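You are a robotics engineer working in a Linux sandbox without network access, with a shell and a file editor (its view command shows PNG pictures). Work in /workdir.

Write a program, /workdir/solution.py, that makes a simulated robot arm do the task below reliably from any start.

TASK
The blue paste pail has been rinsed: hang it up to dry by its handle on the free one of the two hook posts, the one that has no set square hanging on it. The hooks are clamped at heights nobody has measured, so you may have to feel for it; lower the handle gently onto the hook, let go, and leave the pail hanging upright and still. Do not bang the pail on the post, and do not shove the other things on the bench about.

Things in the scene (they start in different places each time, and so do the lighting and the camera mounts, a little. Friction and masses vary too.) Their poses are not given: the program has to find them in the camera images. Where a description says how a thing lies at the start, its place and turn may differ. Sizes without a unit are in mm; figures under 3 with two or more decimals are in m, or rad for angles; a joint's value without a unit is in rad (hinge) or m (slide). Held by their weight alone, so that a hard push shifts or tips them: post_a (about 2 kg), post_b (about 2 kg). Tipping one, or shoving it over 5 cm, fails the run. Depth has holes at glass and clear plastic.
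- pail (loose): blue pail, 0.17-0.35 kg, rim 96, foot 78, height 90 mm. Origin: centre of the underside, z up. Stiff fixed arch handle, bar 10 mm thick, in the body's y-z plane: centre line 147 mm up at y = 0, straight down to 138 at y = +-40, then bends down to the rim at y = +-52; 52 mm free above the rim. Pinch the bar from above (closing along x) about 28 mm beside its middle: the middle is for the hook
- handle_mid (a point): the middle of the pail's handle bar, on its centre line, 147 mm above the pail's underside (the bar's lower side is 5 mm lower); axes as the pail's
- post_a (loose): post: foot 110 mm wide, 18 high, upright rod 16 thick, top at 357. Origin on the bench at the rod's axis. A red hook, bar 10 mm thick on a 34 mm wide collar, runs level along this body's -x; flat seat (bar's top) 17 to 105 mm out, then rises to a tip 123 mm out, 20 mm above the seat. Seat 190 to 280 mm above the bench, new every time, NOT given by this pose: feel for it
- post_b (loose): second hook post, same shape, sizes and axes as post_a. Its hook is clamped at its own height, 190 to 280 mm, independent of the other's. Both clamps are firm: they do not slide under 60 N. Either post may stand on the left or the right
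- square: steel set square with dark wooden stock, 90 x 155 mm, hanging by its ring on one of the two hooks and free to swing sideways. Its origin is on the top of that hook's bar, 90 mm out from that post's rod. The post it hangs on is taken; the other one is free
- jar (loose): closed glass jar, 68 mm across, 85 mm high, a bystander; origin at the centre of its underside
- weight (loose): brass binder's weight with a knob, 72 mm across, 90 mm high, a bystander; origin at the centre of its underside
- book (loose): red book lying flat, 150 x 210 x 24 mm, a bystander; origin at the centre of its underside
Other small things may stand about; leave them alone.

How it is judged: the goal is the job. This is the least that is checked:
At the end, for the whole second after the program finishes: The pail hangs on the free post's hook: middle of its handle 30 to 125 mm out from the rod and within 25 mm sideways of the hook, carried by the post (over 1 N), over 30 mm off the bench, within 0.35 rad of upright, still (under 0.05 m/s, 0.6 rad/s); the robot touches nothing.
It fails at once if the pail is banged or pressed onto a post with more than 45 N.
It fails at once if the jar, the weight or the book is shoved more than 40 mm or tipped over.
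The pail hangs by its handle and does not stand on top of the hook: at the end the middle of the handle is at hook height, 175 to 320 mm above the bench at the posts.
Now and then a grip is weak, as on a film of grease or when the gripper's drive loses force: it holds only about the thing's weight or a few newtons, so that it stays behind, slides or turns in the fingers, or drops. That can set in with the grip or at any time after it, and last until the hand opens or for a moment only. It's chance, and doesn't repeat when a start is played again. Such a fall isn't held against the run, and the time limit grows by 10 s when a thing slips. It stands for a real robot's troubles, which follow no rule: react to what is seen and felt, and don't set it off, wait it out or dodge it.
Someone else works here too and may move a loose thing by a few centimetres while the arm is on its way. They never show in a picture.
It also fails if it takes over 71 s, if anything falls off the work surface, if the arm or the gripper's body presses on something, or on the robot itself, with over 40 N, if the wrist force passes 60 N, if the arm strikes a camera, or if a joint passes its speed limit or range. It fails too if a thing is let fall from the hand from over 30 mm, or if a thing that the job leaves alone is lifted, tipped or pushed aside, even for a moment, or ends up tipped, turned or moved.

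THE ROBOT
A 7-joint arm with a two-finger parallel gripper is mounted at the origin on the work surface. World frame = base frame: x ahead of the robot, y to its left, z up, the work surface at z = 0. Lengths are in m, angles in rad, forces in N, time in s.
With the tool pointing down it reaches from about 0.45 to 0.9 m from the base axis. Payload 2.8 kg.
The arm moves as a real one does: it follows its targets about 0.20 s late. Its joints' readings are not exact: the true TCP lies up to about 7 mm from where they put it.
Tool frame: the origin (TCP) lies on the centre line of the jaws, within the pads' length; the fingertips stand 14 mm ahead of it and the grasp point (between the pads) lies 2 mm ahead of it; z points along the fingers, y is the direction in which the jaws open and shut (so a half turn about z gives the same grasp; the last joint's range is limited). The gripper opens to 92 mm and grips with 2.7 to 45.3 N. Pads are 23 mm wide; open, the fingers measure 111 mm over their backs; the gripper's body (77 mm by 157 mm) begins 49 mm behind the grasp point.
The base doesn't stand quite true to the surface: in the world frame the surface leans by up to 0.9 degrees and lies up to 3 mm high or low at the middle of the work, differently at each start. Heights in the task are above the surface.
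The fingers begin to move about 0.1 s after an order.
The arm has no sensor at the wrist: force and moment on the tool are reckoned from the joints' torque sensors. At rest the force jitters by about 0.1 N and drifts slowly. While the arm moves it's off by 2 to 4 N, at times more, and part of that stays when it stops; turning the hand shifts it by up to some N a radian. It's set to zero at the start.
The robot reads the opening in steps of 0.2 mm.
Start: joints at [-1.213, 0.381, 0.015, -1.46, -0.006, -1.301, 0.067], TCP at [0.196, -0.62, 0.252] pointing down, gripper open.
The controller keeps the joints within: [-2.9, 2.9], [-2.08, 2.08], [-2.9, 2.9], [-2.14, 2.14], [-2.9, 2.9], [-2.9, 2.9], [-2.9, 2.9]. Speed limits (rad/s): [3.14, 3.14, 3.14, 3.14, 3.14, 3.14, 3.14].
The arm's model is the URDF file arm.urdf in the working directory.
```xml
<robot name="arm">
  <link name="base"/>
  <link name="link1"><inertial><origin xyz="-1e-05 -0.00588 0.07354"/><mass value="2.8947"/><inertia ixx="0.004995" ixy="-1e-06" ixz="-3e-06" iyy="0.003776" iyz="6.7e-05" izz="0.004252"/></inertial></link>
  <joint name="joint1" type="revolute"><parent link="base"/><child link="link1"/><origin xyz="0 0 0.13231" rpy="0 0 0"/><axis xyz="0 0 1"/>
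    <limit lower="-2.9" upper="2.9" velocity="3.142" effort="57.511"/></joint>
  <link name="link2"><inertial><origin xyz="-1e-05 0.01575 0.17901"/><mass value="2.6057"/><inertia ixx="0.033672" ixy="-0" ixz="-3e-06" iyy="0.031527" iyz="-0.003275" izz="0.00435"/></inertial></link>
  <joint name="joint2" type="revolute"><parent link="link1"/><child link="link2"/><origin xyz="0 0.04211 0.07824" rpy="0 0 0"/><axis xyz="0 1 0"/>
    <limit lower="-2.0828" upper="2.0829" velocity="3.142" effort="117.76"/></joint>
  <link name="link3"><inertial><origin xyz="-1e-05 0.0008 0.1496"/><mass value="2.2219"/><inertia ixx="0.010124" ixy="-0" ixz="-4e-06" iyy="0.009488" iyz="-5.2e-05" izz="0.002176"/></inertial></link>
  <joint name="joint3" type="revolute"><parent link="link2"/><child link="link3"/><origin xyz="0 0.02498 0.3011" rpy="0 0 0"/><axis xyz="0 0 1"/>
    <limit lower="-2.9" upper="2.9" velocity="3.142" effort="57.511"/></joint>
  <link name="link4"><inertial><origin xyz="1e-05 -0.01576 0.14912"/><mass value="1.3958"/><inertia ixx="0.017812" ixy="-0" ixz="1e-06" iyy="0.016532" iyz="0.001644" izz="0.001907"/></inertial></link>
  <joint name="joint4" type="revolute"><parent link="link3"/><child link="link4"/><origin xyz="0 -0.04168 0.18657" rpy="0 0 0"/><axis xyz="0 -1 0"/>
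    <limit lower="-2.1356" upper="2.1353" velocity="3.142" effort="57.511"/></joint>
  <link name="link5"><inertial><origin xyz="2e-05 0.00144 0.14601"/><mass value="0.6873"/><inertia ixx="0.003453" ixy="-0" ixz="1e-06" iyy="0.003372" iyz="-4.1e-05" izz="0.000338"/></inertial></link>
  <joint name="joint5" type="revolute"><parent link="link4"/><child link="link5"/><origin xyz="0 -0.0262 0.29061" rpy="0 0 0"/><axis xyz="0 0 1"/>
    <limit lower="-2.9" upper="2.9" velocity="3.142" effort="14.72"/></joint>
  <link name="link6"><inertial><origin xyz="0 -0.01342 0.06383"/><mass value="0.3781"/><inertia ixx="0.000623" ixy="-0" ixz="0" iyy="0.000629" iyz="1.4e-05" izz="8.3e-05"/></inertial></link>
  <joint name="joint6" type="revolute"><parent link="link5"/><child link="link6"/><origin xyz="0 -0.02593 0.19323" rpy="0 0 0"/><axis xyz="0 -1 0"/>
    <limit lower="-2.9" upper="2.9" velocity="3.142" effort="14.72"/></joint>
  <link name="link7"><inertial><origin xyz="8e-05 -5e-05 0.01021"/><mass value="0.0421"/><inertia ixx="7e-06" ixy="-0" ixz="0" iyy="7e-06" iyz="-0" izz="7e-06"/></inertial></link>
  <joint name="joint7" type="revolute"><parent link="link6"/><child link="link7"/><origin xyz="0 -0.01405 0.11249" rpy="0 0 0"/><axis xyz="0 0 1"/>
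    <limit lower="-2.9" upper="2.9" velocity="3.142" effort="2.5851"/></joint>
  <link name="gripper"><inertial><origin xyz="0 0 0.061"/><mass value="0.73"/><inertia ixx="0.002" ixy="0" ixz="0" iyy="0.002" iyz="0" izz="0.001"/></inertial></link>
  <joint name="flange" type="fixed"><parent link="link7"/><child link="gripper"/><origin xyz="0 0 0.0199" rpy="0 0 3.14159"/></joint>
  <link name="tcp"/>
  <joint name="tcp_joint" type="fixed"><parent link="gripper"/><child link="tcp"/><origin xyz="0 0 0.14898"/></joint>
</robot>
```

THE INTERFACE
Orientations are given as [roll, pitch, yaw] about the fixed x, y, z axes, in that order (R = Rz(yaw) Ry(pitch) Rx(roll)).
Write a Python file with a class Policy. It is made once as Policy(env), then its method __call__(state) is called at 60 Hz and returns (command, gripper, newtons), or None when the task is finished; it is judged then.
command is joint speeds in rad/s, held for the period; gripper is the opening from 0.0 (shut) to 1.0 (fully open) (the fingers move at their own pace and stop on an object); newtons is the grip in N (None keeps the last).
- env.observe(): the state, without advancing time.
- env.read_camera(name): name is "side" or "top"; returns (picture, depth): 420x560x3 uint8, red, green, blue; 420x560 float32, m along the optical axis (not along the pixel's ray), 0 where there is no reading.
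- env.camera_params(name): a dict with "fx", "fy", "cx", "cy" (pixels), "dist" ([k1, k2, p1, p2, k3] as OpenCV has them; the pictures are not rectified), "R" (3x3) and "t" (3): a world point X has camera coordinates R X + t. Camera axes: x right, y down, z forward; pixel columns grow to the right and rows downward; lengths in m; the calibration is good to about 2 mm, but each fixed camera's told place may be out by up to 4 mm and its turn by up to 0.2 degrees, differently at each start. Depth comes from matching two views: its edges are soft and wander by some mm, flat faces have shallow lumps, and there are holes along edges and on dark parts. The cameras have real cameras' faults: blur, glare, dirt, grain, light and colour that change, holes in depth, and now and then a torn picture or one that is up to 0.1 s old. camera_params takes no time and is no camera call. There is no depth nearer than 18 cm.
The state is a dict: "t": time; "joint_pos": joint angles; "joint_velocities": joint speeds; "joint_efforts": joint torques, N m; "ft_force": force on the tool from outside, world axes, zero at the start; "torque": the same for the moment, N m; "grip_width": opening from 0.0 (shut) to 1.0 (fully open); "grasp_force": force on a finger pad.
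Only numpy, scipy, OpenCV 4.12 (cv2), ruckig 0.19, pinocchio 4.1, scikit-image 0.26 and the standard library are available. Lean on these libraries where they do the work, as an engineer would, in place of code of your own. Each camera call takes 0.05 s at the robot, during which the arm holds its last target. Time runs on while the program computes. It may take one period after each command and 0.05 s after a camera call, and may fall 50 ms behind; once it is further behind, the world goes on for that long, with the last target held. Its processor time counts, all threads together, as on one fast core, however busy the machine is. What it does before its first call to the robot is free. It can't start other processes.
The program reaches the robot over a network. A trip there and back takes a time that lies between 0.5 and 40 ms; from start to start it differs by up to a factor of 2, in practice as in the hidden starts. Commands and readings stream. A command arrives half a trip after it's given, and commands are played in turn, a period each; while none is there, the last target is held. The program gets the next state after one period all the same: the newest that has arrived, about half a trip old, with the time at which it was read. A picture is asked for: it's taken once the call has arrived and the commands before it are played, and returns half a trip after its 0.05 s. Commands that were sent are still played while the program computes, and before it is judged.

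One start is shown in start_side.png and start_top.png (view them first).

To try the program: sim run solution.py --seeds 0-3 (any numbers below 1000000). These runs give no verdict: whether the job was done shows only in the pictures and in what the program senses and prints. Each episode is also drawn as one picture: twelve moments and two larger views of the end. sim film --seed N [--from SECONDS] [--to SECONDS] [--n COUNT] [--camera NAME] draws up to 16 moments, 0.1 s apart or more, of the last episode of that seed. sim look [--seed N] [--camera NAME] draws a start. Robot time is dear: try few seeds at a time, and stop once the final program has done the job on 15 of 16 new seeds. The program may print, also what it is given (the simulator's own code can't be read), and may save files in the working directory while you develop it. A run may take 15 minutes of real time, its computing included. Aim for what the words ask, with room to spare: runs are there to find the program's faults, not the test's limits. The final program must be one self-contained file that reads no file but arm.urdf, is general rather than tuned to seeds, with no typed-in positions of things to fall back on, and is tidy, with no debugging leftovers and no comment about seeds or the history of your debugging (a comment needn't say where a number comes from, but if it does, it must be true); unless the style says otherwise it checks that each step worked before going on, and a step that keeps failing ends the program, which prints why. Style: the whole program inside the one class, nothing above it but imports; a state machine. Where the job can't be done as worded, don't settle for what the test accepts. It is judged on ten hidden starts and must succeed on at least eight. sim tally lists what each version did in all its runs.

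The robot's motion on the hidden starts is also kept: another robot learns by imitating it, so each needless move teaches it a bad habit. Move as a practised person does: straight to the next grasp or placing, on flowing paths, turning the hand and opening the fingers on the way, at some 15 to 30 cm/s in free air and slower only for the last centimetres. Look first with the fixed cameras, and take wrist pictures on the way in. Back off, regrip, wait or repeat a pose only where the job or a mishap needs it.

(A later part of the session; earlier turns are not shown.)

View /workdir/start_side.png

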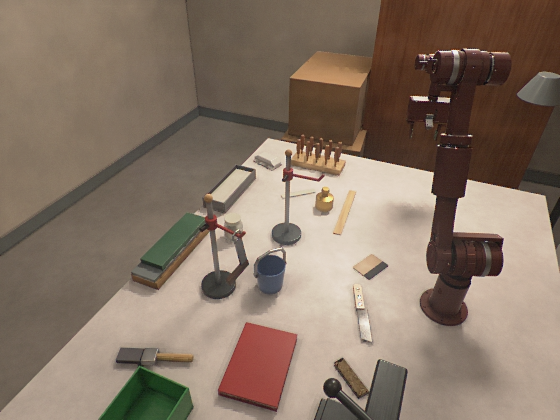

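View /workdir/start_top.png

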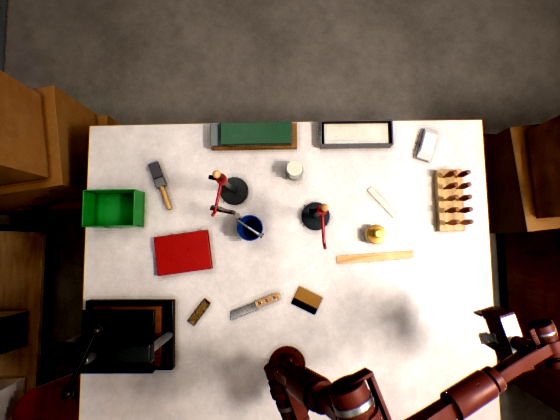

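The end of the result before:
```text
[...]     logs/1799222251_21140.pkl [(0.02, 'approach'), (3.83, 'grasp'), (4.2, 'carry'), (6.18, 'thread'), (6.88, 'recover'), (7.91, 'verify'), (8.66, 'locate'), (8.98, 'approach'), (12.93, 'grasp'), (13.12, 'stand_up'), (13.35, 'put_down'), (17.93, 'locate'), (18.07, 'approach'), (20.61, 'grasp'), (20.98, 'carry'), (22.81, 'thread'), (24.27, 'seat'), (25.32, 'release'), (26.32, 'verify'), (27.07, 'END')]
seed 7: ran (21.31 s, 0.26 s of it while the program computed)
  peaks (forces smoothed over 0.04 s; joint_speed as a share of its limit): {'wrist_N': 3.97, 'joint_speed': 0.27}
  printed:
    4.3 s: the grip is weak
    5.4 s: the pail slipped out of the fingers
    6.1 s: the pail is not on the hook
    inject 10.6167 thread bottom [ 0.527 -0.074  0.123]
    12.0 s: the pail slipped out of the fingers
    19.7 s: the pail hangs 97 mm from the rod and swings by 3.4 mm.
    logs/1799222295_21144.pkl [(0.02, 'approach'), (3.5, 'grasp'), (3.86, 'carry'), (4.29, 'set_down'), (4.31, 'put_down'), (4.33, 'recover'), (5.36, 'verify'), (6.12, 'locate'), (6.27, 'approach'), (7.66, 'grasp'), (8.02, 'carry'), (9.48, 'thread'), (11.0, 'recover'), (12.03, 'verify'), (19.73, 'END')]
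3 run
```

```bash
cd /workdir && wc -l solution.py && sim run solution.py --seeds 100-103 2>&1 | tail -60
```

```text
1230 solution.py
seed 100: ran (13.82 s, 0.14 s of it while the program computed)
  peaks (forces smoothed over 0.04 s; joint_speed as a share of its limit): {'wrist_N': 2.93, 'joint_speed': 0.33}
  printed:
    10.1 s: the pail is not plumb on the hook
    12.5 s: the pail hangs 84 mm from the rod and swings by 3.4 mm.
seed 101: ran (12.28 s, 0.16 s of it while the program computed)
  peaks (forces smoothed over 0.04 s; joint_speed as a share of its limit): {'wrist_N': 3.05, 'joint_speed': 0.16}
  printed:
    11.0 s: the pail hangs 84 mm from the rod and swings by 1.8 mm.
seed 102: ran (12.19 s, 0.15 s of it while the program computed)
  peaks (forces smoothed over 0.04 s; joint_speed as a share of its limit): {'wrist_N': 2.51, 'joint_speed': 0.27}
  printed:
    10.9 s: the pail hangs 83 mm from the rod and swings by 0.6 mm.
seed 103: ran (11.59 s, 0.18 s of it while the program computed)
  peaks (forces smoothed over 0.04 s; joint_speed as a share of its limit): {'wrist_N': 2.5, 'joint_speed': 0.32}
  printed:
    10.3 s: the pail hangs 86 mm from the rod and swings by 2.0 mm.
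seed 100 drawn, picture: /workdir/pics/film_72_100.png
seed 101 drawn, picture: /workdir/pics/film_72_101.png
seed 102 drawn, picture: /workdir/pics/film_72_102.png
seed 103 drawn, picture: /workdir/pics/film_72_103.png
4 run
```

```bash
cd /workdir && cat > ends.py <<'E'
import sys,cv2,numpy as np,glob
ims=[]
for s in sys.argv[2:]:
    f=sorted(glob.glob(f'pics/film_*_{s}.png'),key=lambda p:int(p.split('_')[1]))[-1]
    im=cv2.imread(f)[-450:].copy(); cv2.putText(im,s,(10,60),0,1,(0,255,255),2); ims.append(im)
cv2.imwrite(sys.argv[1],np.vstack(ims))
E
python3 ends.py e.png 100 101 102 103
```

View /workdir/e.png

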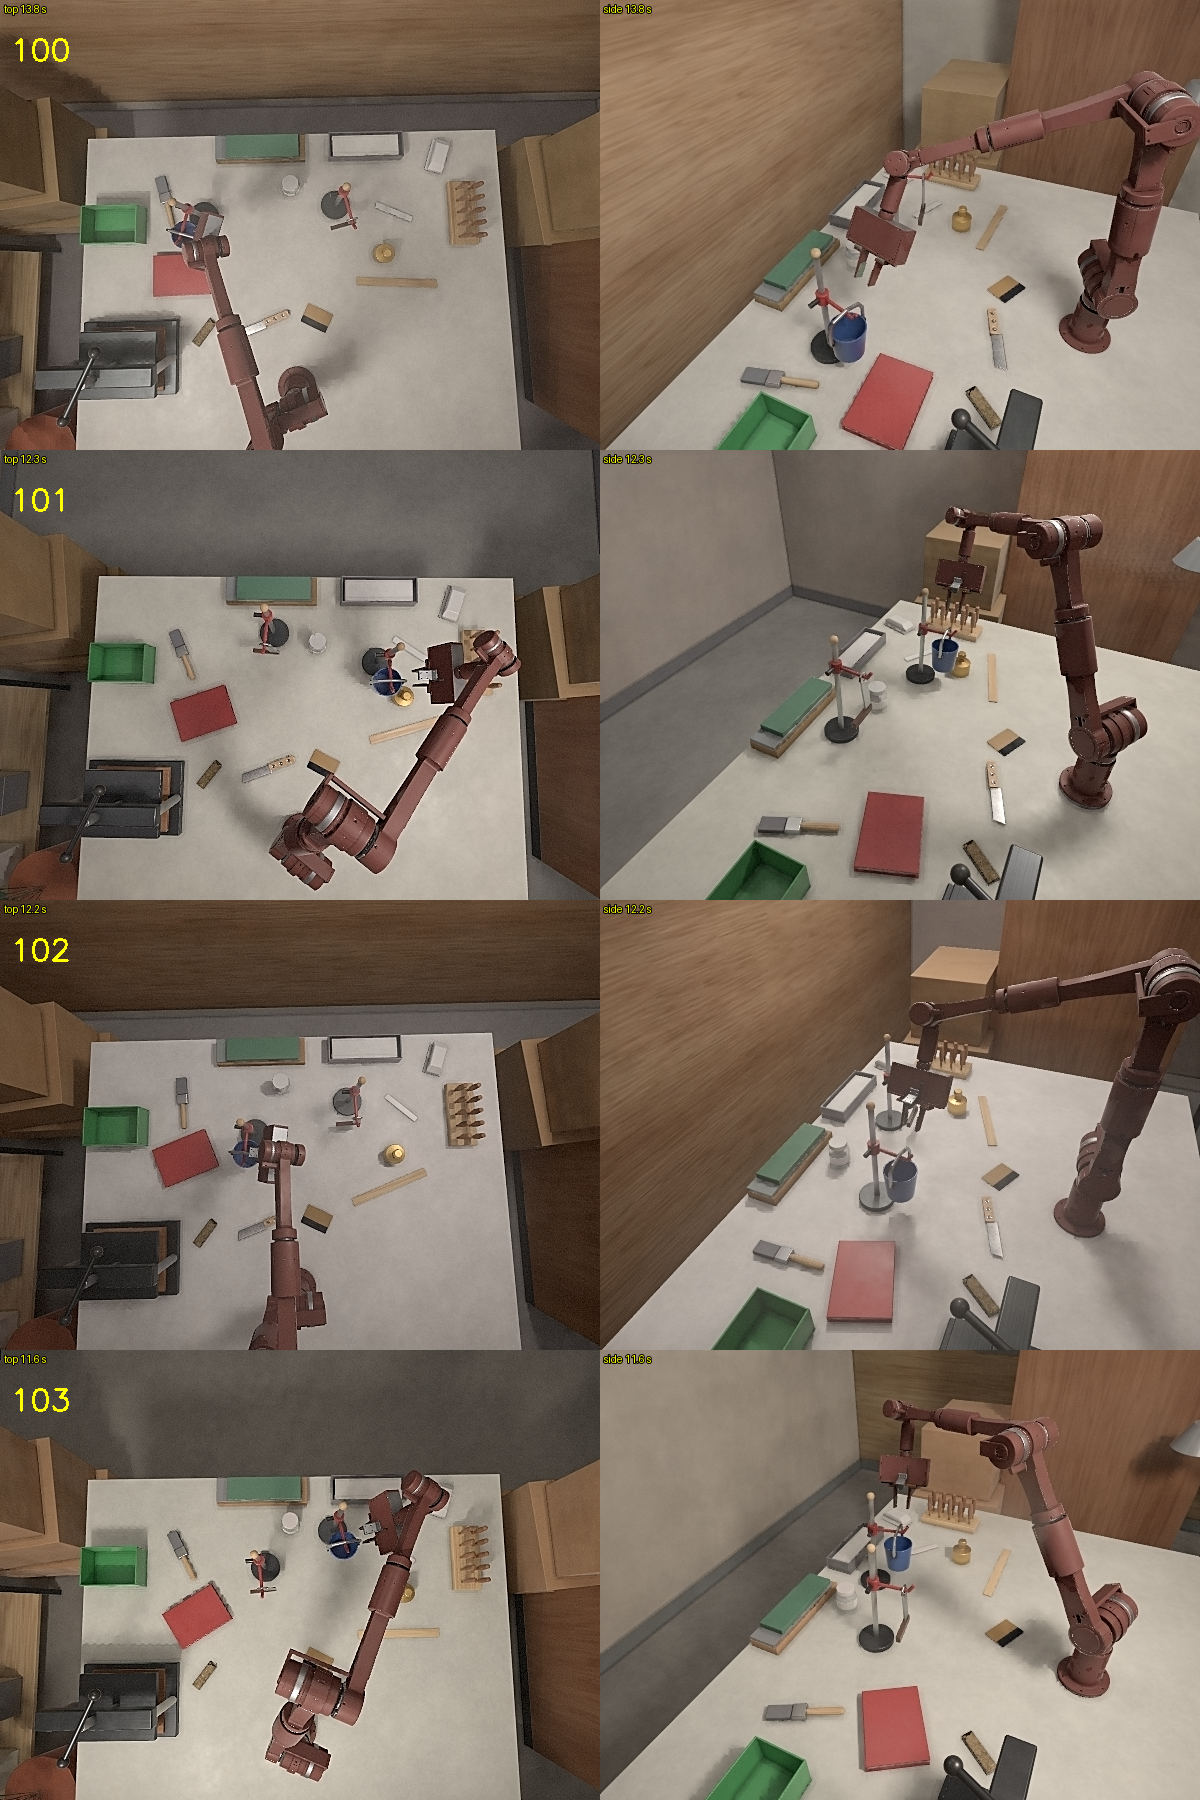

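```bash
cd /workdir && sim run solution.py --seeds 104-107 2>&1 | grep -v drawn; python3 ends.py e.png 104 105 106 107
```

View /workdir/e.png

```text
seed 104: ran (12.3 s, 0.15 s of it while the program computed)
  peaks (forces smoothed over 0.04 s; joint_speed as a share of its limit): {'wrist_N': 3.17, 'joint_speed': 0.24}
  printed:
    11.0 s: the pail hangs 82 mm from the rod and swings by 0.8 mm.
seed 105: ran (12.62 s, 0.19 s of it while the program computed)
  peaks (forces smoothed over 0.04 s; joint_speed as a share of its limit): {'wrist_N': 2.92, 'joint_speed': 0.24}
  printed:
    11.3 s: the pail hangs 90 mm from the rod and swings by 0.9 mm.
seed 106: ran (14.21 s, 0.24 s of it while the program computed)
  peaks (forces smoothed over 0.04 s; joint_speed as a share of its limit): {'wrist_N': 3.05, 'joint_speed': 0.36}
  printed:
    12.9 s: the pail hangs 83 mm from the rod and swings by 2.5 mm.
seed 107: ran (11.64 s, 0.16 s of it while the program computed)
  peaks (forces smoothed over 0.04 s; joint_speed as a share of its limit): {'wrist_N': 2.56, 'joint_speed': 0.31}
  printed:
    10.3 s: the pail hangs 86 mm from the rod and swings by 1.9 mm.
4 run
```

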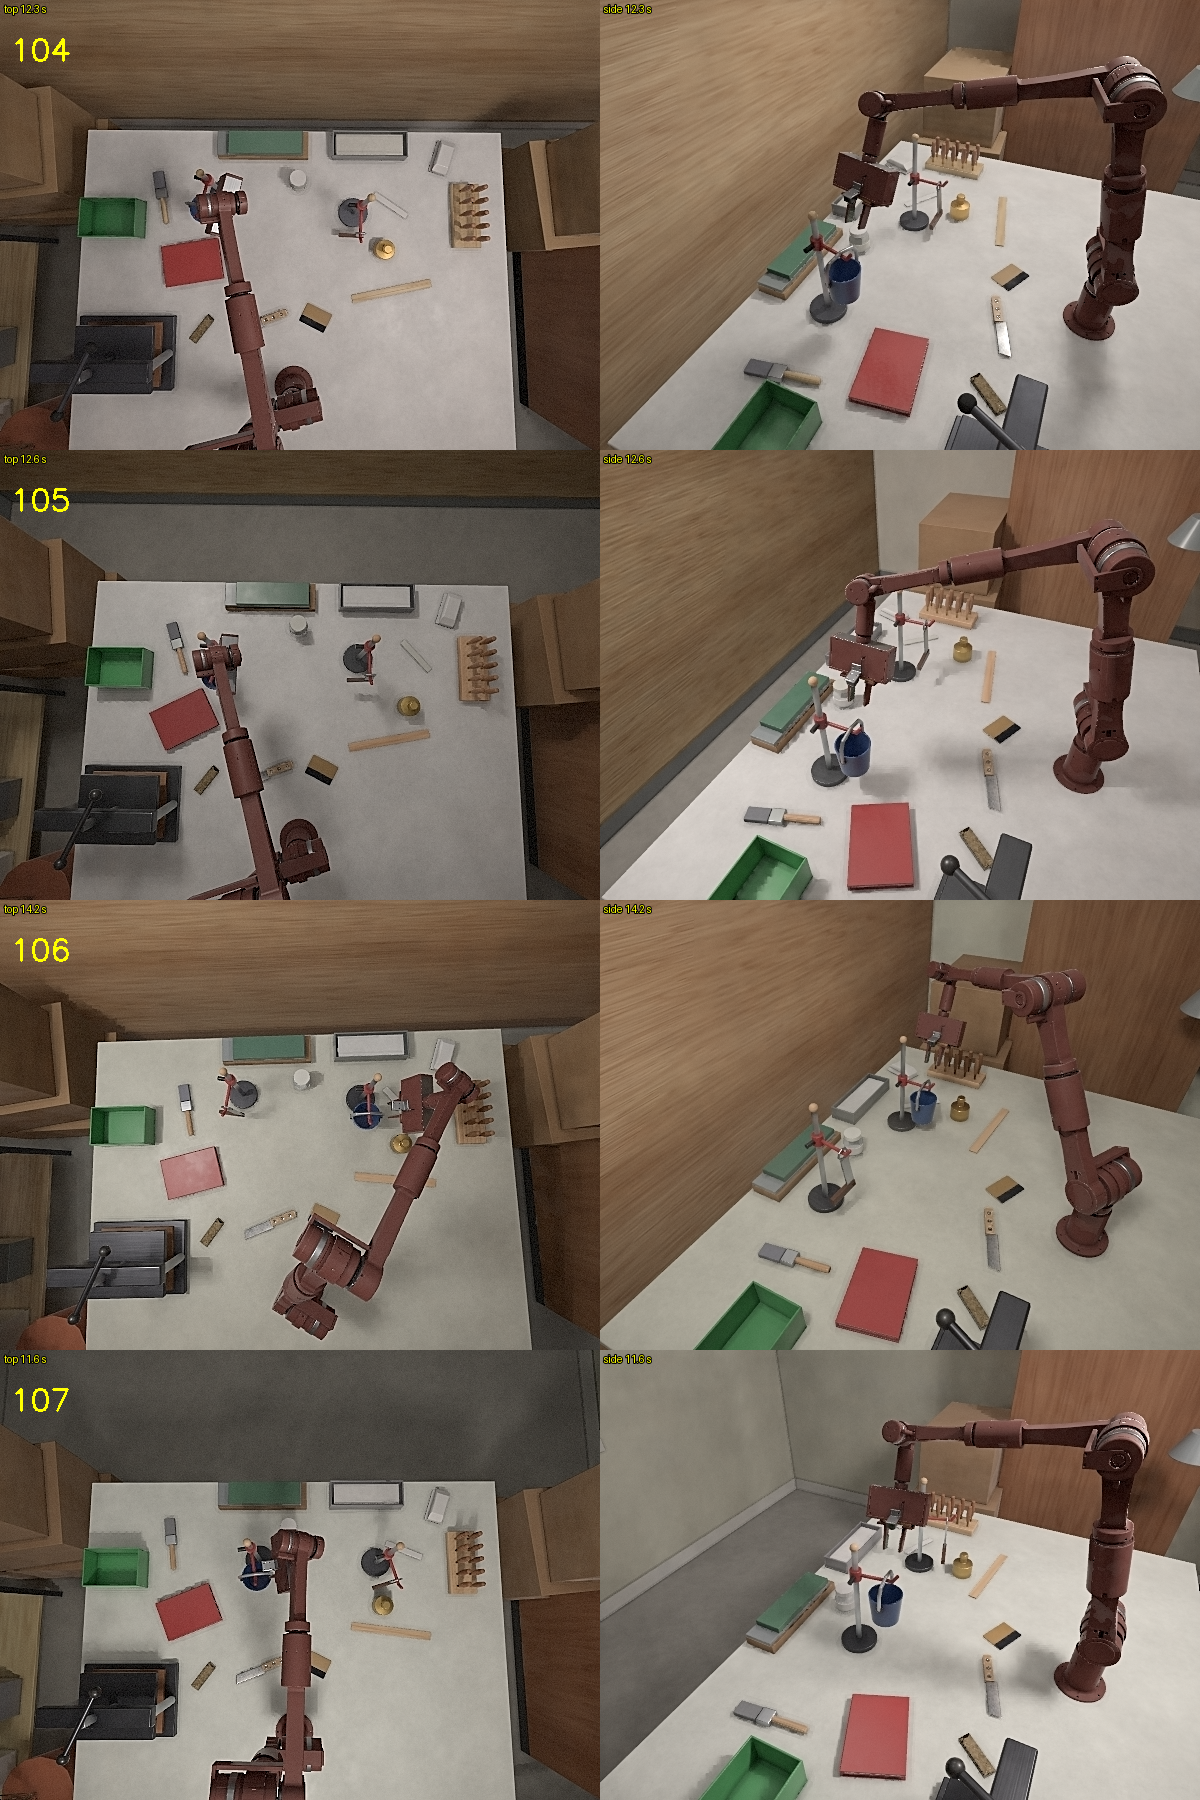

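```bash
cd /workdir && sim run solution.py --seeds 108-111 2>&1 | grep -v drawn; python3 ends.py e.png 108 109 110 111
```

View /workdir/e.png

```text
seed 108: ran (11.99 s, 0.17 s of it while the program computed)
  peaks (forces smoothed over 0.04 s; joint_speed as a share of its limit): {'wrist_N': 3.95, 'joint_speed': 0.38}
  printed:
    10.7 s: the pail hangs 85 mm from the rod and swings by 2.7 mm.
seed 109: ran (13.44 s, 0.16 s of it while the program computed)
  peaks (forces smoothed over 0.04 s; joint_speed as a share of its limit): {'wrist_N': 3.91, 'joint_speed': 0.42}
  printed:
    12.1 s: the pail hangs 91 mm from the rod and swings by 3.4 mm.
seed 110: ran (12.03 s, 0.16 s of it while the program computed)
  peaks (forces smoothed over 0.04 s; joint_speed as a share of its limit): {'wrist_N': 3.96, 'joint_speed': 0.43}
  printed:
    10.7 s: the pail hangs 83 mm from the rod and swings by 3.5 mm.
seed 111: ran (11.86 s, 0.17 s of it while the program computed)
  peaks (forces smoothed over 0.04 s; joint_speed as a share of its limit): {'wrist_N': 2.42, 'joint_speed': 0.18}
  printed:
    10.6 s: the pail hangs 84 mm from the rod and swings by 0.9 mm.
4 run
```

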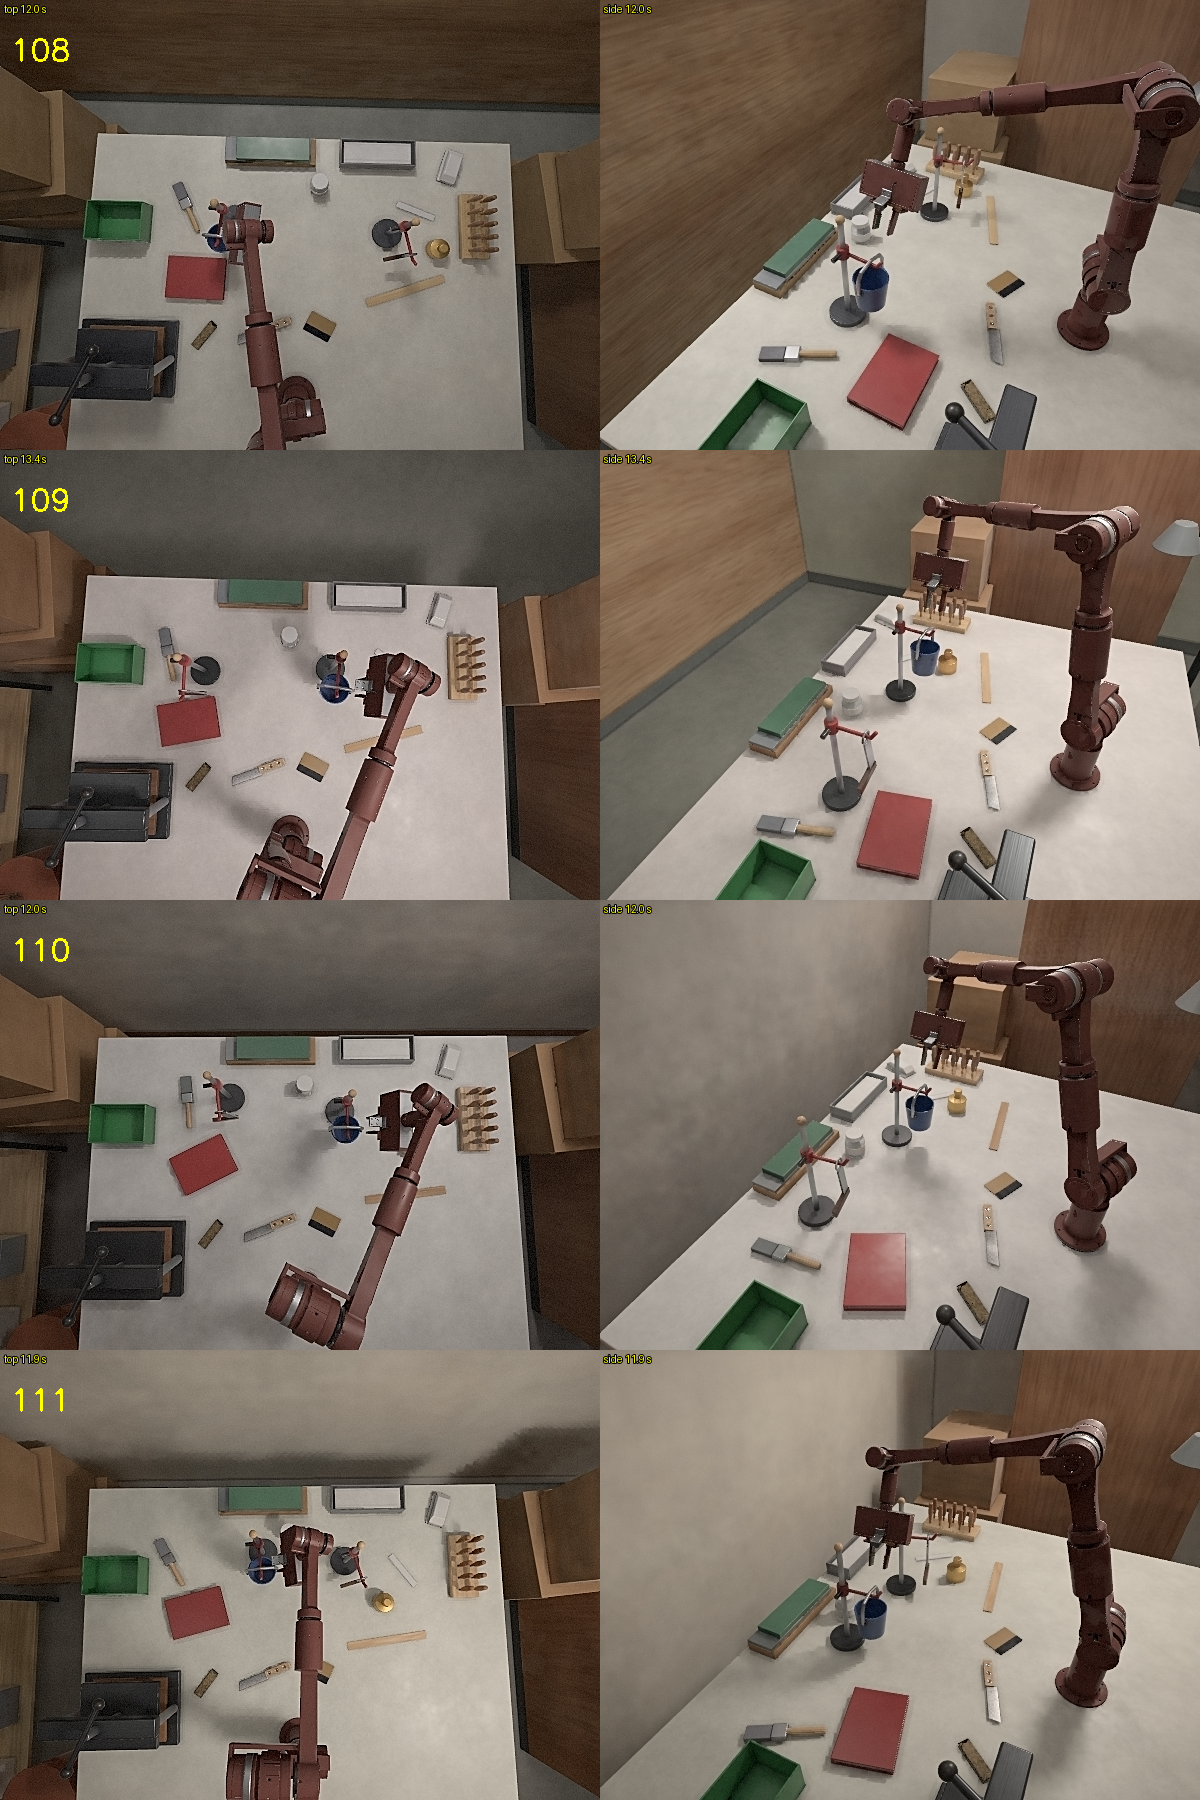

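```bash
cd /workdir && sed -n 1,110p solution.py; grep -n "def " solution.py
```

```bash
cd /workdir && awk '/def (state_)?(thread|_thread)/,0' solution.py | head -230
```

```text
from collections import Counter, deque
from itertools import product
from types import SimpleNamespace

import cv2
import numpy as np
import pinocchio as pin
from scipy import ndimage
from scipy.interpolate import BSpline, CubicHermiteSpline, CubicSpline
from scipy.optimize import lsq_linear
from scipy.spatial.transform import Rotation


class Policy:
    """Hangs the pail on the free hook.

    A state machine: each state is a generator method that yields once per control period and
    returns the next state. The job is survey, approach, grasp, carry, thread, seat, release, verify;
    the other states deal with mishaps.

    Poses are in the bench frame, the world frame levelled to the bench top. A post's frame has its
    x axis along the hook, from the rod to the tip. The gate is the place in front of the hook's tip
    from which the handle is threaded on. A grip's `hand` is the TCP's pose in the pail's frame.
    """

    DT = 1 / 60
    TIME_LIMIT = 68.0
    MAX_TRIES = 4

    # Sizes, m.
    BAR = 0.005                                         # radius of the hook and of the handle
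    FOOT, RIM = (0.039, 0.0), (0.048, 0.09)             # the pail's (radius, height)
    CENTRE = np.array([0.0, 0.0, 0.045])                # of the pail's body
    TAPER = (RIM[0] - FOOT[0]) / RIM[1]
    WALL = 0.002                                        # about the thickness of its wall
    ARCH = ((0.0, 0.04, 0.052), (0.147, 0.138, 0.09))   # the handle's centre line: y, z
    BALL, BALL_CENTRE = 0.012, np.array([0.0, 0.0, 0.345])  # the knob on a post's rod
    WORK = ((0.2, -0.55, 0.0), (0.9, 0.55, 0.4))        # the part of the bench that is searched
    MIDDLE = np.mean(WORK, 0) * [1, 1, 0]
    UP = np.array([0.0, 0.0, 1.0])

    # Weights of red, green and blue that make a part stand out from its background.
    RED, TAN, BLUE = (1.0, -0.7, -0.3), (1.0, 0.0, -1.0), (-0.5, -0.5, 1.0)
    DARK, DARK_BLUE = (-0.33, -0.33, -0.33), (-0.7, -0.5, 0.7)
    BLEED = 0.0008          # the bright bench makes outlines look this much smaller
    WIDE_SEARCH = (0.014, 0.009, 0.005, 0.003)  # how far from an outline its edge is sought, round by round

    # The arm.
    HOME = np.array([-1.213, 0.381, 0.015, -1.46, -0.006, -1.301, 0.067])
    TOP_SPEEDS = np.array([1.8, 1.8, 0.15, 1.8, 2.2, 2.2, 2.2])     # rad/s; joint 3 swivels the elbow
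    TURN_RATE = 1.0         # rad/s, of the hand
    OPENING = 0.092
    SHOULDER = np.array([0.0, 0.0, 0.2106])
    WRIST, WRIST_OFFSET = 0.281, 0.04   # from the TCP back to the wrist, and from there across to the forearm
    FOLDED = 0.479          # from the shoulder to the wrist with the elbow at its limit
    STIFFNESS = 4000.0      # N/m, roughly, of the arm pressing the pail on a hook

    # The job.
    PINCH = 0.029           # where the handle is held, beside its middle
    WIDE, AJAR = 0.064, 0.036   # finger openings for picking up and for letting go
    FIRM, LIGHT = 42.0, 7.0     # grips, N
    # Choices: (the hand's lean, the handle's final distance from the rod, cost).
    LEANS = ((0.42, 0.086, 0.0), (0.3, 0.091, 0.006), (0.55, 0.084, 0.006), (0.12, 0.096, 0.03), (0.8, 0.084, 0.04))
    THREAD_LIFT = 0.032     # height above the hanging pose that centres the hook between rim and handle
    # Choices for the last look: (the handle's distance from the rod, its height above the hanging pose, cost).
    GATES = ((0.175, THREAD_LIFT, 0.0), (0.158, THREAD_LIFT, 0.008), (0.18, THREAD_LIFT + 0.014, 0.012))
    FEEL_ABOVE, FEEL_BELOW = 0.009, 0.012   # the seat is felt for within these of where it was seen
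    ASIDE_HEIGHT = 0.35     # of the hand when it is taken out of the side camera's way
    PLUMB = 0.007           # how far the pail's body may be beside the hook when it is let go
    SWING_PERIOD = 0.75     # s, a little over one swing of the hanging pail
    STILL = 0.0035          # a swing of the pail's body by this much is about 0.35 rad/s

    def __init__(self, env):
        self.env = env
        self.model = pin.buildModelFromUrdf("arm.urdf")
        self.data = self.model.createData()
        self.tcp_frame = self.model.getFrameId("tcp")
        self.cameras = {name: self.make_camera(name) for name in ("top", "side")}
        self.base = pin.SE3.Identity()
        self.state = self.joints = self.target = self.path = None
        self.clock, self.pace = 0.0, 1.0
        self.opening, self.newtons = self.OPENING, self.FIRM
        self.forces, self.squeezes, self.trail = deque(maxlen=30), deque(maxlen=4), deque(maxlen=5)
        self.free = self.taken = self.pail = self.grip = self.clutter = self.flat_things = None
        self.tries = Counter()
        self.running = self.survey()

    def __call__(self, state):
        self.state = state
        self.forces.append(np.array(state["ft_force"]))
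        self.squeezes.append(state["grasp_force"])
        self.trail.append(np.array(state["joint_pos"]))
        if self.joints is None:
            # The controller's targets begin at the start pose, which the first readings can miss by a few mrad.
            read = np.array(state["joint_pos"], float)
            self.joints = self.HOME.copy() if np.abs(read - self.HOME).max() < 0.006 else read
        if state["t"] > self.TIME_LIMIT:
            print("Giving up: out of time.")
            return None
        while True:
            try:
                next(self.running)
                break
            except StopIteration as end:
                if end.value is None:
                    return None
                self.running = end.value()
        return self.joint_speeds(), self.opening / self.OPENING, self.newtons

    def retry(self, problem, state):
73:    def __init__(self, env):
88:    def __call__(self, state):
110:    def retry(self, problem, state):
121:    def survey(self):
146:    def approach(self):
166:    def grasp(self):
168:        def holding():
190:    def carry(self):
211:    def inspect(self):
229:    def thread(self):
241:    def seat(self):
261:    def level(self):
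272:    def release(self):
278:    def verify(self):
294:    def set_down(self):
304:    def stand_up(self):
312:    def put_down(self):
326:    def recover(self):
333:    def locate(self):
344:    def step_aside(self):
355:    def width(self):
358:    def lying(self):
361:    def dropped(self):
364:    def squeezing(self):
367:    def force_change(self, periods):
372:    def bumped(self, newtons):
375:    def pail_in_place(self, views, tolerance=0.008):
379:    def post_in_place(self, view, post):
388:    def shift_in_hand(self, views):
398:    def hangs(self, view):
410:    def track_scene(self, views):
415:    def track_post(self, views, post):
428:    def hand_on_pail(self, side, lean, facing):
440:    def pail_on_hook(self, out, lift):
444:    def obstacles(self, with_free=True):
461:    def clearance(self, positions, rotations, balls, hand=None):
472:    def cramp(self, positions, rotations, balls, hand=None):
478:    def spare_reach(self, positions, rotations):
486:    def twist(self, poses):
496:    def choose_grip(self):
518:    def choose_righting_grip(self):
524:        def turned(pitch, lean, yaw):
550:    def find_spot(self, near, hand):
564:    def curve(self, controls, rotation, turning=(0.0, 0.85), count=80):
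576:    def best_curve(self, options, rotation, turning, hand=None):
595:    def plan_approach(self):
612:    def plan_carry(self):
629:    def plan_thread(self):
640:    def plan_unthread(self):
646:    def plan_level(self, sideways):
655:    def plan_put_down(self, via, spots, hand):
669:    def plan_step_aside(self):
679:    def timed(self, curve, limits, start_speed=0.0, end_speed=0.0, acceleration=0.5):
700:    def start(self, path):
703:    def follow(self, path):
708:    def moving(self):
711:    def remaining(self):
714:    def arrived(self):
717:    def halt(self):
720:    def brake(self):
725:    def retrace(self, distance):
734:    def wait(self, seconds, until=lambda: False):
740:    def let_go(self, opening):
744:    def back_off(self, distance):
751:    def joint_speeds(self):
778:    def pose(position, yaw=0.0):
782:    def motion(shift, turn, centre):
788:    def place(pose, points):
792:    def local(pose, points):
796:    def unit(vectors):
800:    def yaw_of(pose):
804:    def stacked(poses):
807:    def tcp_at(self, joints):
811:    def measured_tcp(self):
814:    def hand_distance(self, points, opening):
828:    def pail_distance(self, points):
839:    def make_camera(self, name):
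849:    def cameras_as_told(self):
853:    def take(self, name):
859:    def take_both(self):
862:    def project(self, camera, points):
874:    def colours(self, view, points):
879:    def cloud(self, view, box, step=1):
891:    def fit_bench(self, view):
902:    def level_cameras(self, views):
904:        def levelling(slopes, height):
916:    def scale_depth(self, view):
923:    def bar_outline(self, eye, start, end, radius, count):
929:    def cone_outline(self, eye, bottom, top, count):
946:    def find_edges(self, view, pose, outline, tint, reach):
964:    def hidden(self, view, points):
972:    def support(rows, moves):
977:    def robust_step(jacobian, error, weight, scale, prior, prior_error=0.0):
988:    def vote(points, weights, box, kernel, cell):
996:    def on_robot(self, points):
1008:    def find_rods(self, views, box, count):
1022:    def find_hook(self, views, rod, yaws, seats):
1035:    def post_edges(self, view, post, reach):
1054:    def step_post(self, post, step):
1058:    def fit_post(self, views, post, seat_prior=0.01):
1066:    def adjust_cameras(self, views, posts):
1088:    def square_evidence(self, views, post, pail):
1107:    def thinned(points):
1112:    def find_flat_things(self, view):
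1118:    def find_clutter(self, views):
1136:    def blueness(self, colours):
1139:    def find_pail(self, views, fallen=False):
1159:    def explained(self, pail, points):
1166:    def pail_edges(self, view, pail, reach):
1170:    def pail_wall(self, view, pail, reach):
1182:    def seen_through(self, view, pail):
1193:    def fit_pail(self, views, pail, prior, pivot=(0, 0, 0), reaches=(0.009, 0.005, 0.003)):
1212:    def fit_handle(self, views, pail):
```

```text
    def thread(self):
        """Pass the handle over the hook's tip and start down towards the seat."""
        self.start(self.plan_thread())
        while self.remaining() > self.FEEL_ABOVE + self.FEEL_BELOW:
            if self.dropped():
                return self.recover
            if self.bumped(6.0):
                yield from self.retrace(self.path.length)
                return self.retry("the handle caught on the hook", self.inspect)
            yield
        return self.seat

    def seat(self):
        """Lower until the hook is felt, and stay just there: pressing on would tilt the pail about the hook."""
        felt = False
        while self.moving() and not felt:
            yield
            if self.dropped():
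                return self.recover
            rise = self.force_change(15)[2]
            felt = rise > 2.2
        self.halt()
        if felt:
            self.target.translation[2] = self.measured_tcp().translation[2] + rise / self.STIFFNESS
        yield from self.wait(0.25)
        view = self.take("side")
        body = self.hangs(view)
        if not self.post_in_place(view, self.free) or not felt and body is None:
            yield from self.follow(self.plan_unthread())
            return self.retry("the handle is not on the hook", self.inspect)
        return self.release if body is None or abs(body[1]) < self.PLUMB else self.level

    def level(self):
        """The pail has turned in the fingers: turn it back about the hook, or it would swing when let go."""
        print(f"{self.state['t']:.1f} s: the pail is not plumb on the hook")
        for _ in range(3):
            body = self.hangs(self.take("side"))
            if body is None or abs(body[1]) < self.PLUMB / 2:
                break
            yield from self.follow(self.plan_level(body[1]))
            yield from self.wait(0.3)
        return self.release

    def release(self):
        """Open the fingers and draw them off the handle."""
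        yield from self.let_go(self.AJAR)
        yield from self.back_off(0.07)
        return self.verify

    def verify(self):
        """Watch the pail, a full swing at a time, until it hangs still."""
        while True:
            places, until = [], self.state["t"] + self.SWING_PERIOD
            while self.state["t"] < until:
                places.append(self.hangs(self.take("side")))
                yield
            seen = np.array([place for place in places if place is not None])
            if len(seen) < 2:
                return self.retry("the pail is not on the hook", self.locate)
            swing = np.sqrt(2 * seen.var(0).sum())
            if len(seen) >= len(places) - 1 and swing < self.STILL:
                print(f"{self.state['t']:.1f} s: the pail hangs {1000 * seen[:, 0].mean():.0f} mm from the rod "
                      f"and swings by {1000 * swing:.1f} mm.")
                return None

    def set_down(self):
        """Head for the nearest free part of the bench with a badly held pail."""
        held = self.target * self.grip.hand.inverse()
        spots = [(self.pose(self.grip.pail.translation, self.yaw_of(held)), 0.0)]
        if np.linalg.norm((self.grip.pail.translation - held.translation)[:2]) > 0.03:
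            spots = [self.find_spot(self.pose([*held.translation[:2], 0], self.yaw_of(held)), self.grip.hand)]
        self.start(self.plan_put_down([], spots, self.grip.hand))
        yield
        return self.put_down

    def stand_up(self):
        """Start raising a pail that lay on its side, towards a free part of the bench."""
        spots = [self.find_spot(self.grip.pail * self.pose([0, 0, 0], turn), self.grip.standing)
                 for turn in (0.0, 0.8, -0.8, 1.6, -1.6)]
        self.start(self.plan_put_down(self.grip.via, spots, self.grip.standing))
        yield
        return self.put_down

    def put_down(self):
        """Follow the path down until the bench takes the pail's weight, and let go."""
        while self.moving():
            if self.dropped():
                return self.recover
            if self.bumped(12.0) or self.remaining() < 0.025 and self.force_change(15)[2] > 5.0:
                break
            yield
        self.halt()
        yield from self.wait(0.2)
        yield from self.let_go(self.grip.opening)
        yield from self.back_off(0.06)
        return self.retry("the pail was put down to be taken anew", self.locate)

    def recover(self):
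        """The pail has left the fingers, to land on the hook or on the bench: get clear of it."""
        yield from self.brake()
        yield from self.let_go(self.AJAR)
        yield from self.back_off(0.05)
        return self.retry("the pail slipped out of the fingers", self.verify)

    def locate(self):
        """Find the pail, at rest on the bench, and the other things again."""
        yield
        views = self.take_both()
        self.pail, support = self.find_pail(views, fallen=True)
        yield
        if support < 0.35 or not self.pail_in_place([self.take("side")], 0.005):
            return self.retry("cannot see the pail at rest on the bench", self.step_aside)
        self.track_scene(views)
        return self.approach

    def step_aside(self):
        """Take the hand out of the side camera's line of sight; once there, give the pail time to settle."""
        if self.target.translation[2] > self.ASIDE_HEIGHT - 0.01:
            yield from self.wait(1.0)
            return self.locate
        yield from self.follow(self.plan_step_aside())
        yield from self.wait(0.2)
        return self.locate

    # ------------------------------------------------------------------ senses

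    def width(self):
        return self.state["grip_width"] * self.OPENING

    def lying(self):
        return self.pail.rotation[2, 2] < 0.8

    def dropped(self):
        return self.width() < 0.005

    def squeezing(self):
        return max(self.squeezes) > 0.5 * self.newtons

    def force_change(self, periods):
        """The force now, less what it was a while ago: the reading's offset changes only slowly."""
        history = np.array(self.forces)
        return history[-2:].mean(0) - history[-periods - 10:][:10].mean(0)

    def bumped(self, newtons):
        return np.linalg.norm(self.force_change(12)) > newtons

    def pail_in_place(self, views, tolerance=0.008):
        seen, support = self.fit_pail(views, self.pail, (0.02, 0.02, 0, 0, 0, 0))
        return support > 0.3 and np.linalg.norm(seen.translation - self.pail.translation) < tolerance

    def post_in_place(self, view, post):
        """False if the view shows that the post has been moved; a hidden post is taken to be in place."""
        if len(self.post_edges(view, post, 0.003)) < 16:
            return True
        seen, support = self.fit_post([view], post, seat_prior=0)
        marks = [(0, 0, 0), (0.1, 0, 0)]
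        shifts = np.linalg.norm(self.place(seen.pose, marks) - self.place(post.pose, marks), axis=1)
        return support > 0.4 and shifts.max() < 0.008

    def shift_in_hand(self, views):
        """The pail's offset, in its own axes, from where the hand should hold it; None if it has slipped."""
        expected = views[-1].tcp * self.grip.hand.inverse()
        seen, support = self.fit_pail(views, expected, (0.02, 0.02, 0.02, 0, 0, 0), reaches=self.WIDE_SEARCH)
        shift = self.local(expected, seen.translation)
        # A picture may be a little old, so any of the hand's latest poses may account for it.
        recent = [self.local(self.tcp_at(q) * self.grip.hand.inverse(), seen.translation) for q in self.trail]
        sideways = min(np.hypot(y, z) for _, y, z in [shift, *recent])
        return shift if support > 0.4 and abs(shift[0]) < 0.018 and sideways < 0.01 else None

    def hangs(self, view):
        """Where the pail's body is in the free post's plan, if it hangs on the hook; otherwise None."""
        fits, pivot = [], (self.ARCH[1][0] - self.BAR) * self.UP
        for out, swung in ((0.088, 0.0), (0.088, 0.2), (0.088, -0.2), (0.06, 0.0), (0.105, 0.0)):
            guess = self.pail_on_hook(out, 0) * self.motion(0, (swung, 0, 0), pivot)
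            fits.append(self.fit_pail([view], guess, (0.02, 0.001, 0.001, 0.2, 0.005, 0), pivot, self.WIDE_SEARCH))
            if fits[-1][1] > 0.6:
                break
        pail, support = max(fits, key=lambda fit: fit[1])
        body = self.local(self.free.pose, self.place(pail, self.CENTRE))
        return body[:2] if support > 0.25 else None

    def track_scene(self, views):
        """Follow the posts, should they have been moved, and map the other things anew."""
        self.free, self.taken = self.track_post(views, self.free), self.track_post(views, self.taken)
        self.clutter = self.find_clutter(views)

    def track_post(self, views, post):
        if self.post_in_place(views[-1], post):
            return post
        centre = post.pose.translation
        for rod in self.find_rods(views, (centre - 0.08, centre + 0.08), 1):
            guess = self.find_hook(views, rod, self.yaw_of(post.pose) + np.arange(-0.6, 0.6, 0.04), [post.seat])
            seen, support = self.fit_post(views, guess, seat_prior=0)
            if support > 0.35:
                return seen
        return post

    # ------------------------------------------------------------------ planning

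    def hand_on_pail(self, side, lean, facing):
        """The TCP in the pail's frame, pinching on `side` (+-1) of the handle's middle.

        The hand leans outward, which keeps its long body clear of the rod when the handle is on the hook.
        `facing` (+-1) picks one of the two grasps that are half a turn apart.
        """
        y = side * self.PINCH
        fingers = np.array([0.0, -side * np.sin(lean), -np.cos(lean)])
        jaws = np.array([facing, 0.0, 0.0])
        return pin.SE3(np.c_[np.cross(jaws, fingers), jaws, fingers],
                       np.array([0.0, y, np.interp(abs(y), *self.ARCH)]) - 0.002 * fingers)

    def pail_on_hook(self, out, lift):
        """The pail's pose with its handle `out` from the free post's rod and `lift` above where it hangs."""
        return self.free.pose * self.pose([out, 0, self.free.seat + self.BAR - self.ARCH[1][0] + lift], np.pi)

    def obstacles(self, with_free=True):
        """Balls (x, y, z, radius) that cover the posts, the set square and the other things."""
        balls = [self.clutter]
        for post in (self.taken, self.free)[:1 + with_free]:
            level = post.seat - self.BAR
            bars = [((0, 0, 0.03), self.BALL_CENTRE, self.BALL),                            # rod
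                    ((0, 0, level), (0, -0.04, level), 0.017),                              # collar and screw
                    ((0.02, 0, level), (0.105, 0, level), 0.006),                           # seat
                    ((0.114, 0, level + 0.01), (0.123, 0, level + 0.022), 0.006)]           # tip
            if post is self.taken:
                bars += [((0.09, 0, level), (0.09, 0.025, level - 0.125), 0.014),           # the square's blade
                         ((0.09, 0.035, level - 0.128), (0.09, -0.04, level - 0.145), 0.012)]   # and its stock
            for a, b, radius in bars:
                line = np.linspace(a, b, 2 + int(np.linalg.norm(np.subtract(a, b)) / 0.02))
                balls.append(np.c_[self.place(post.pose, line), np.full(len(line), radius)])
```

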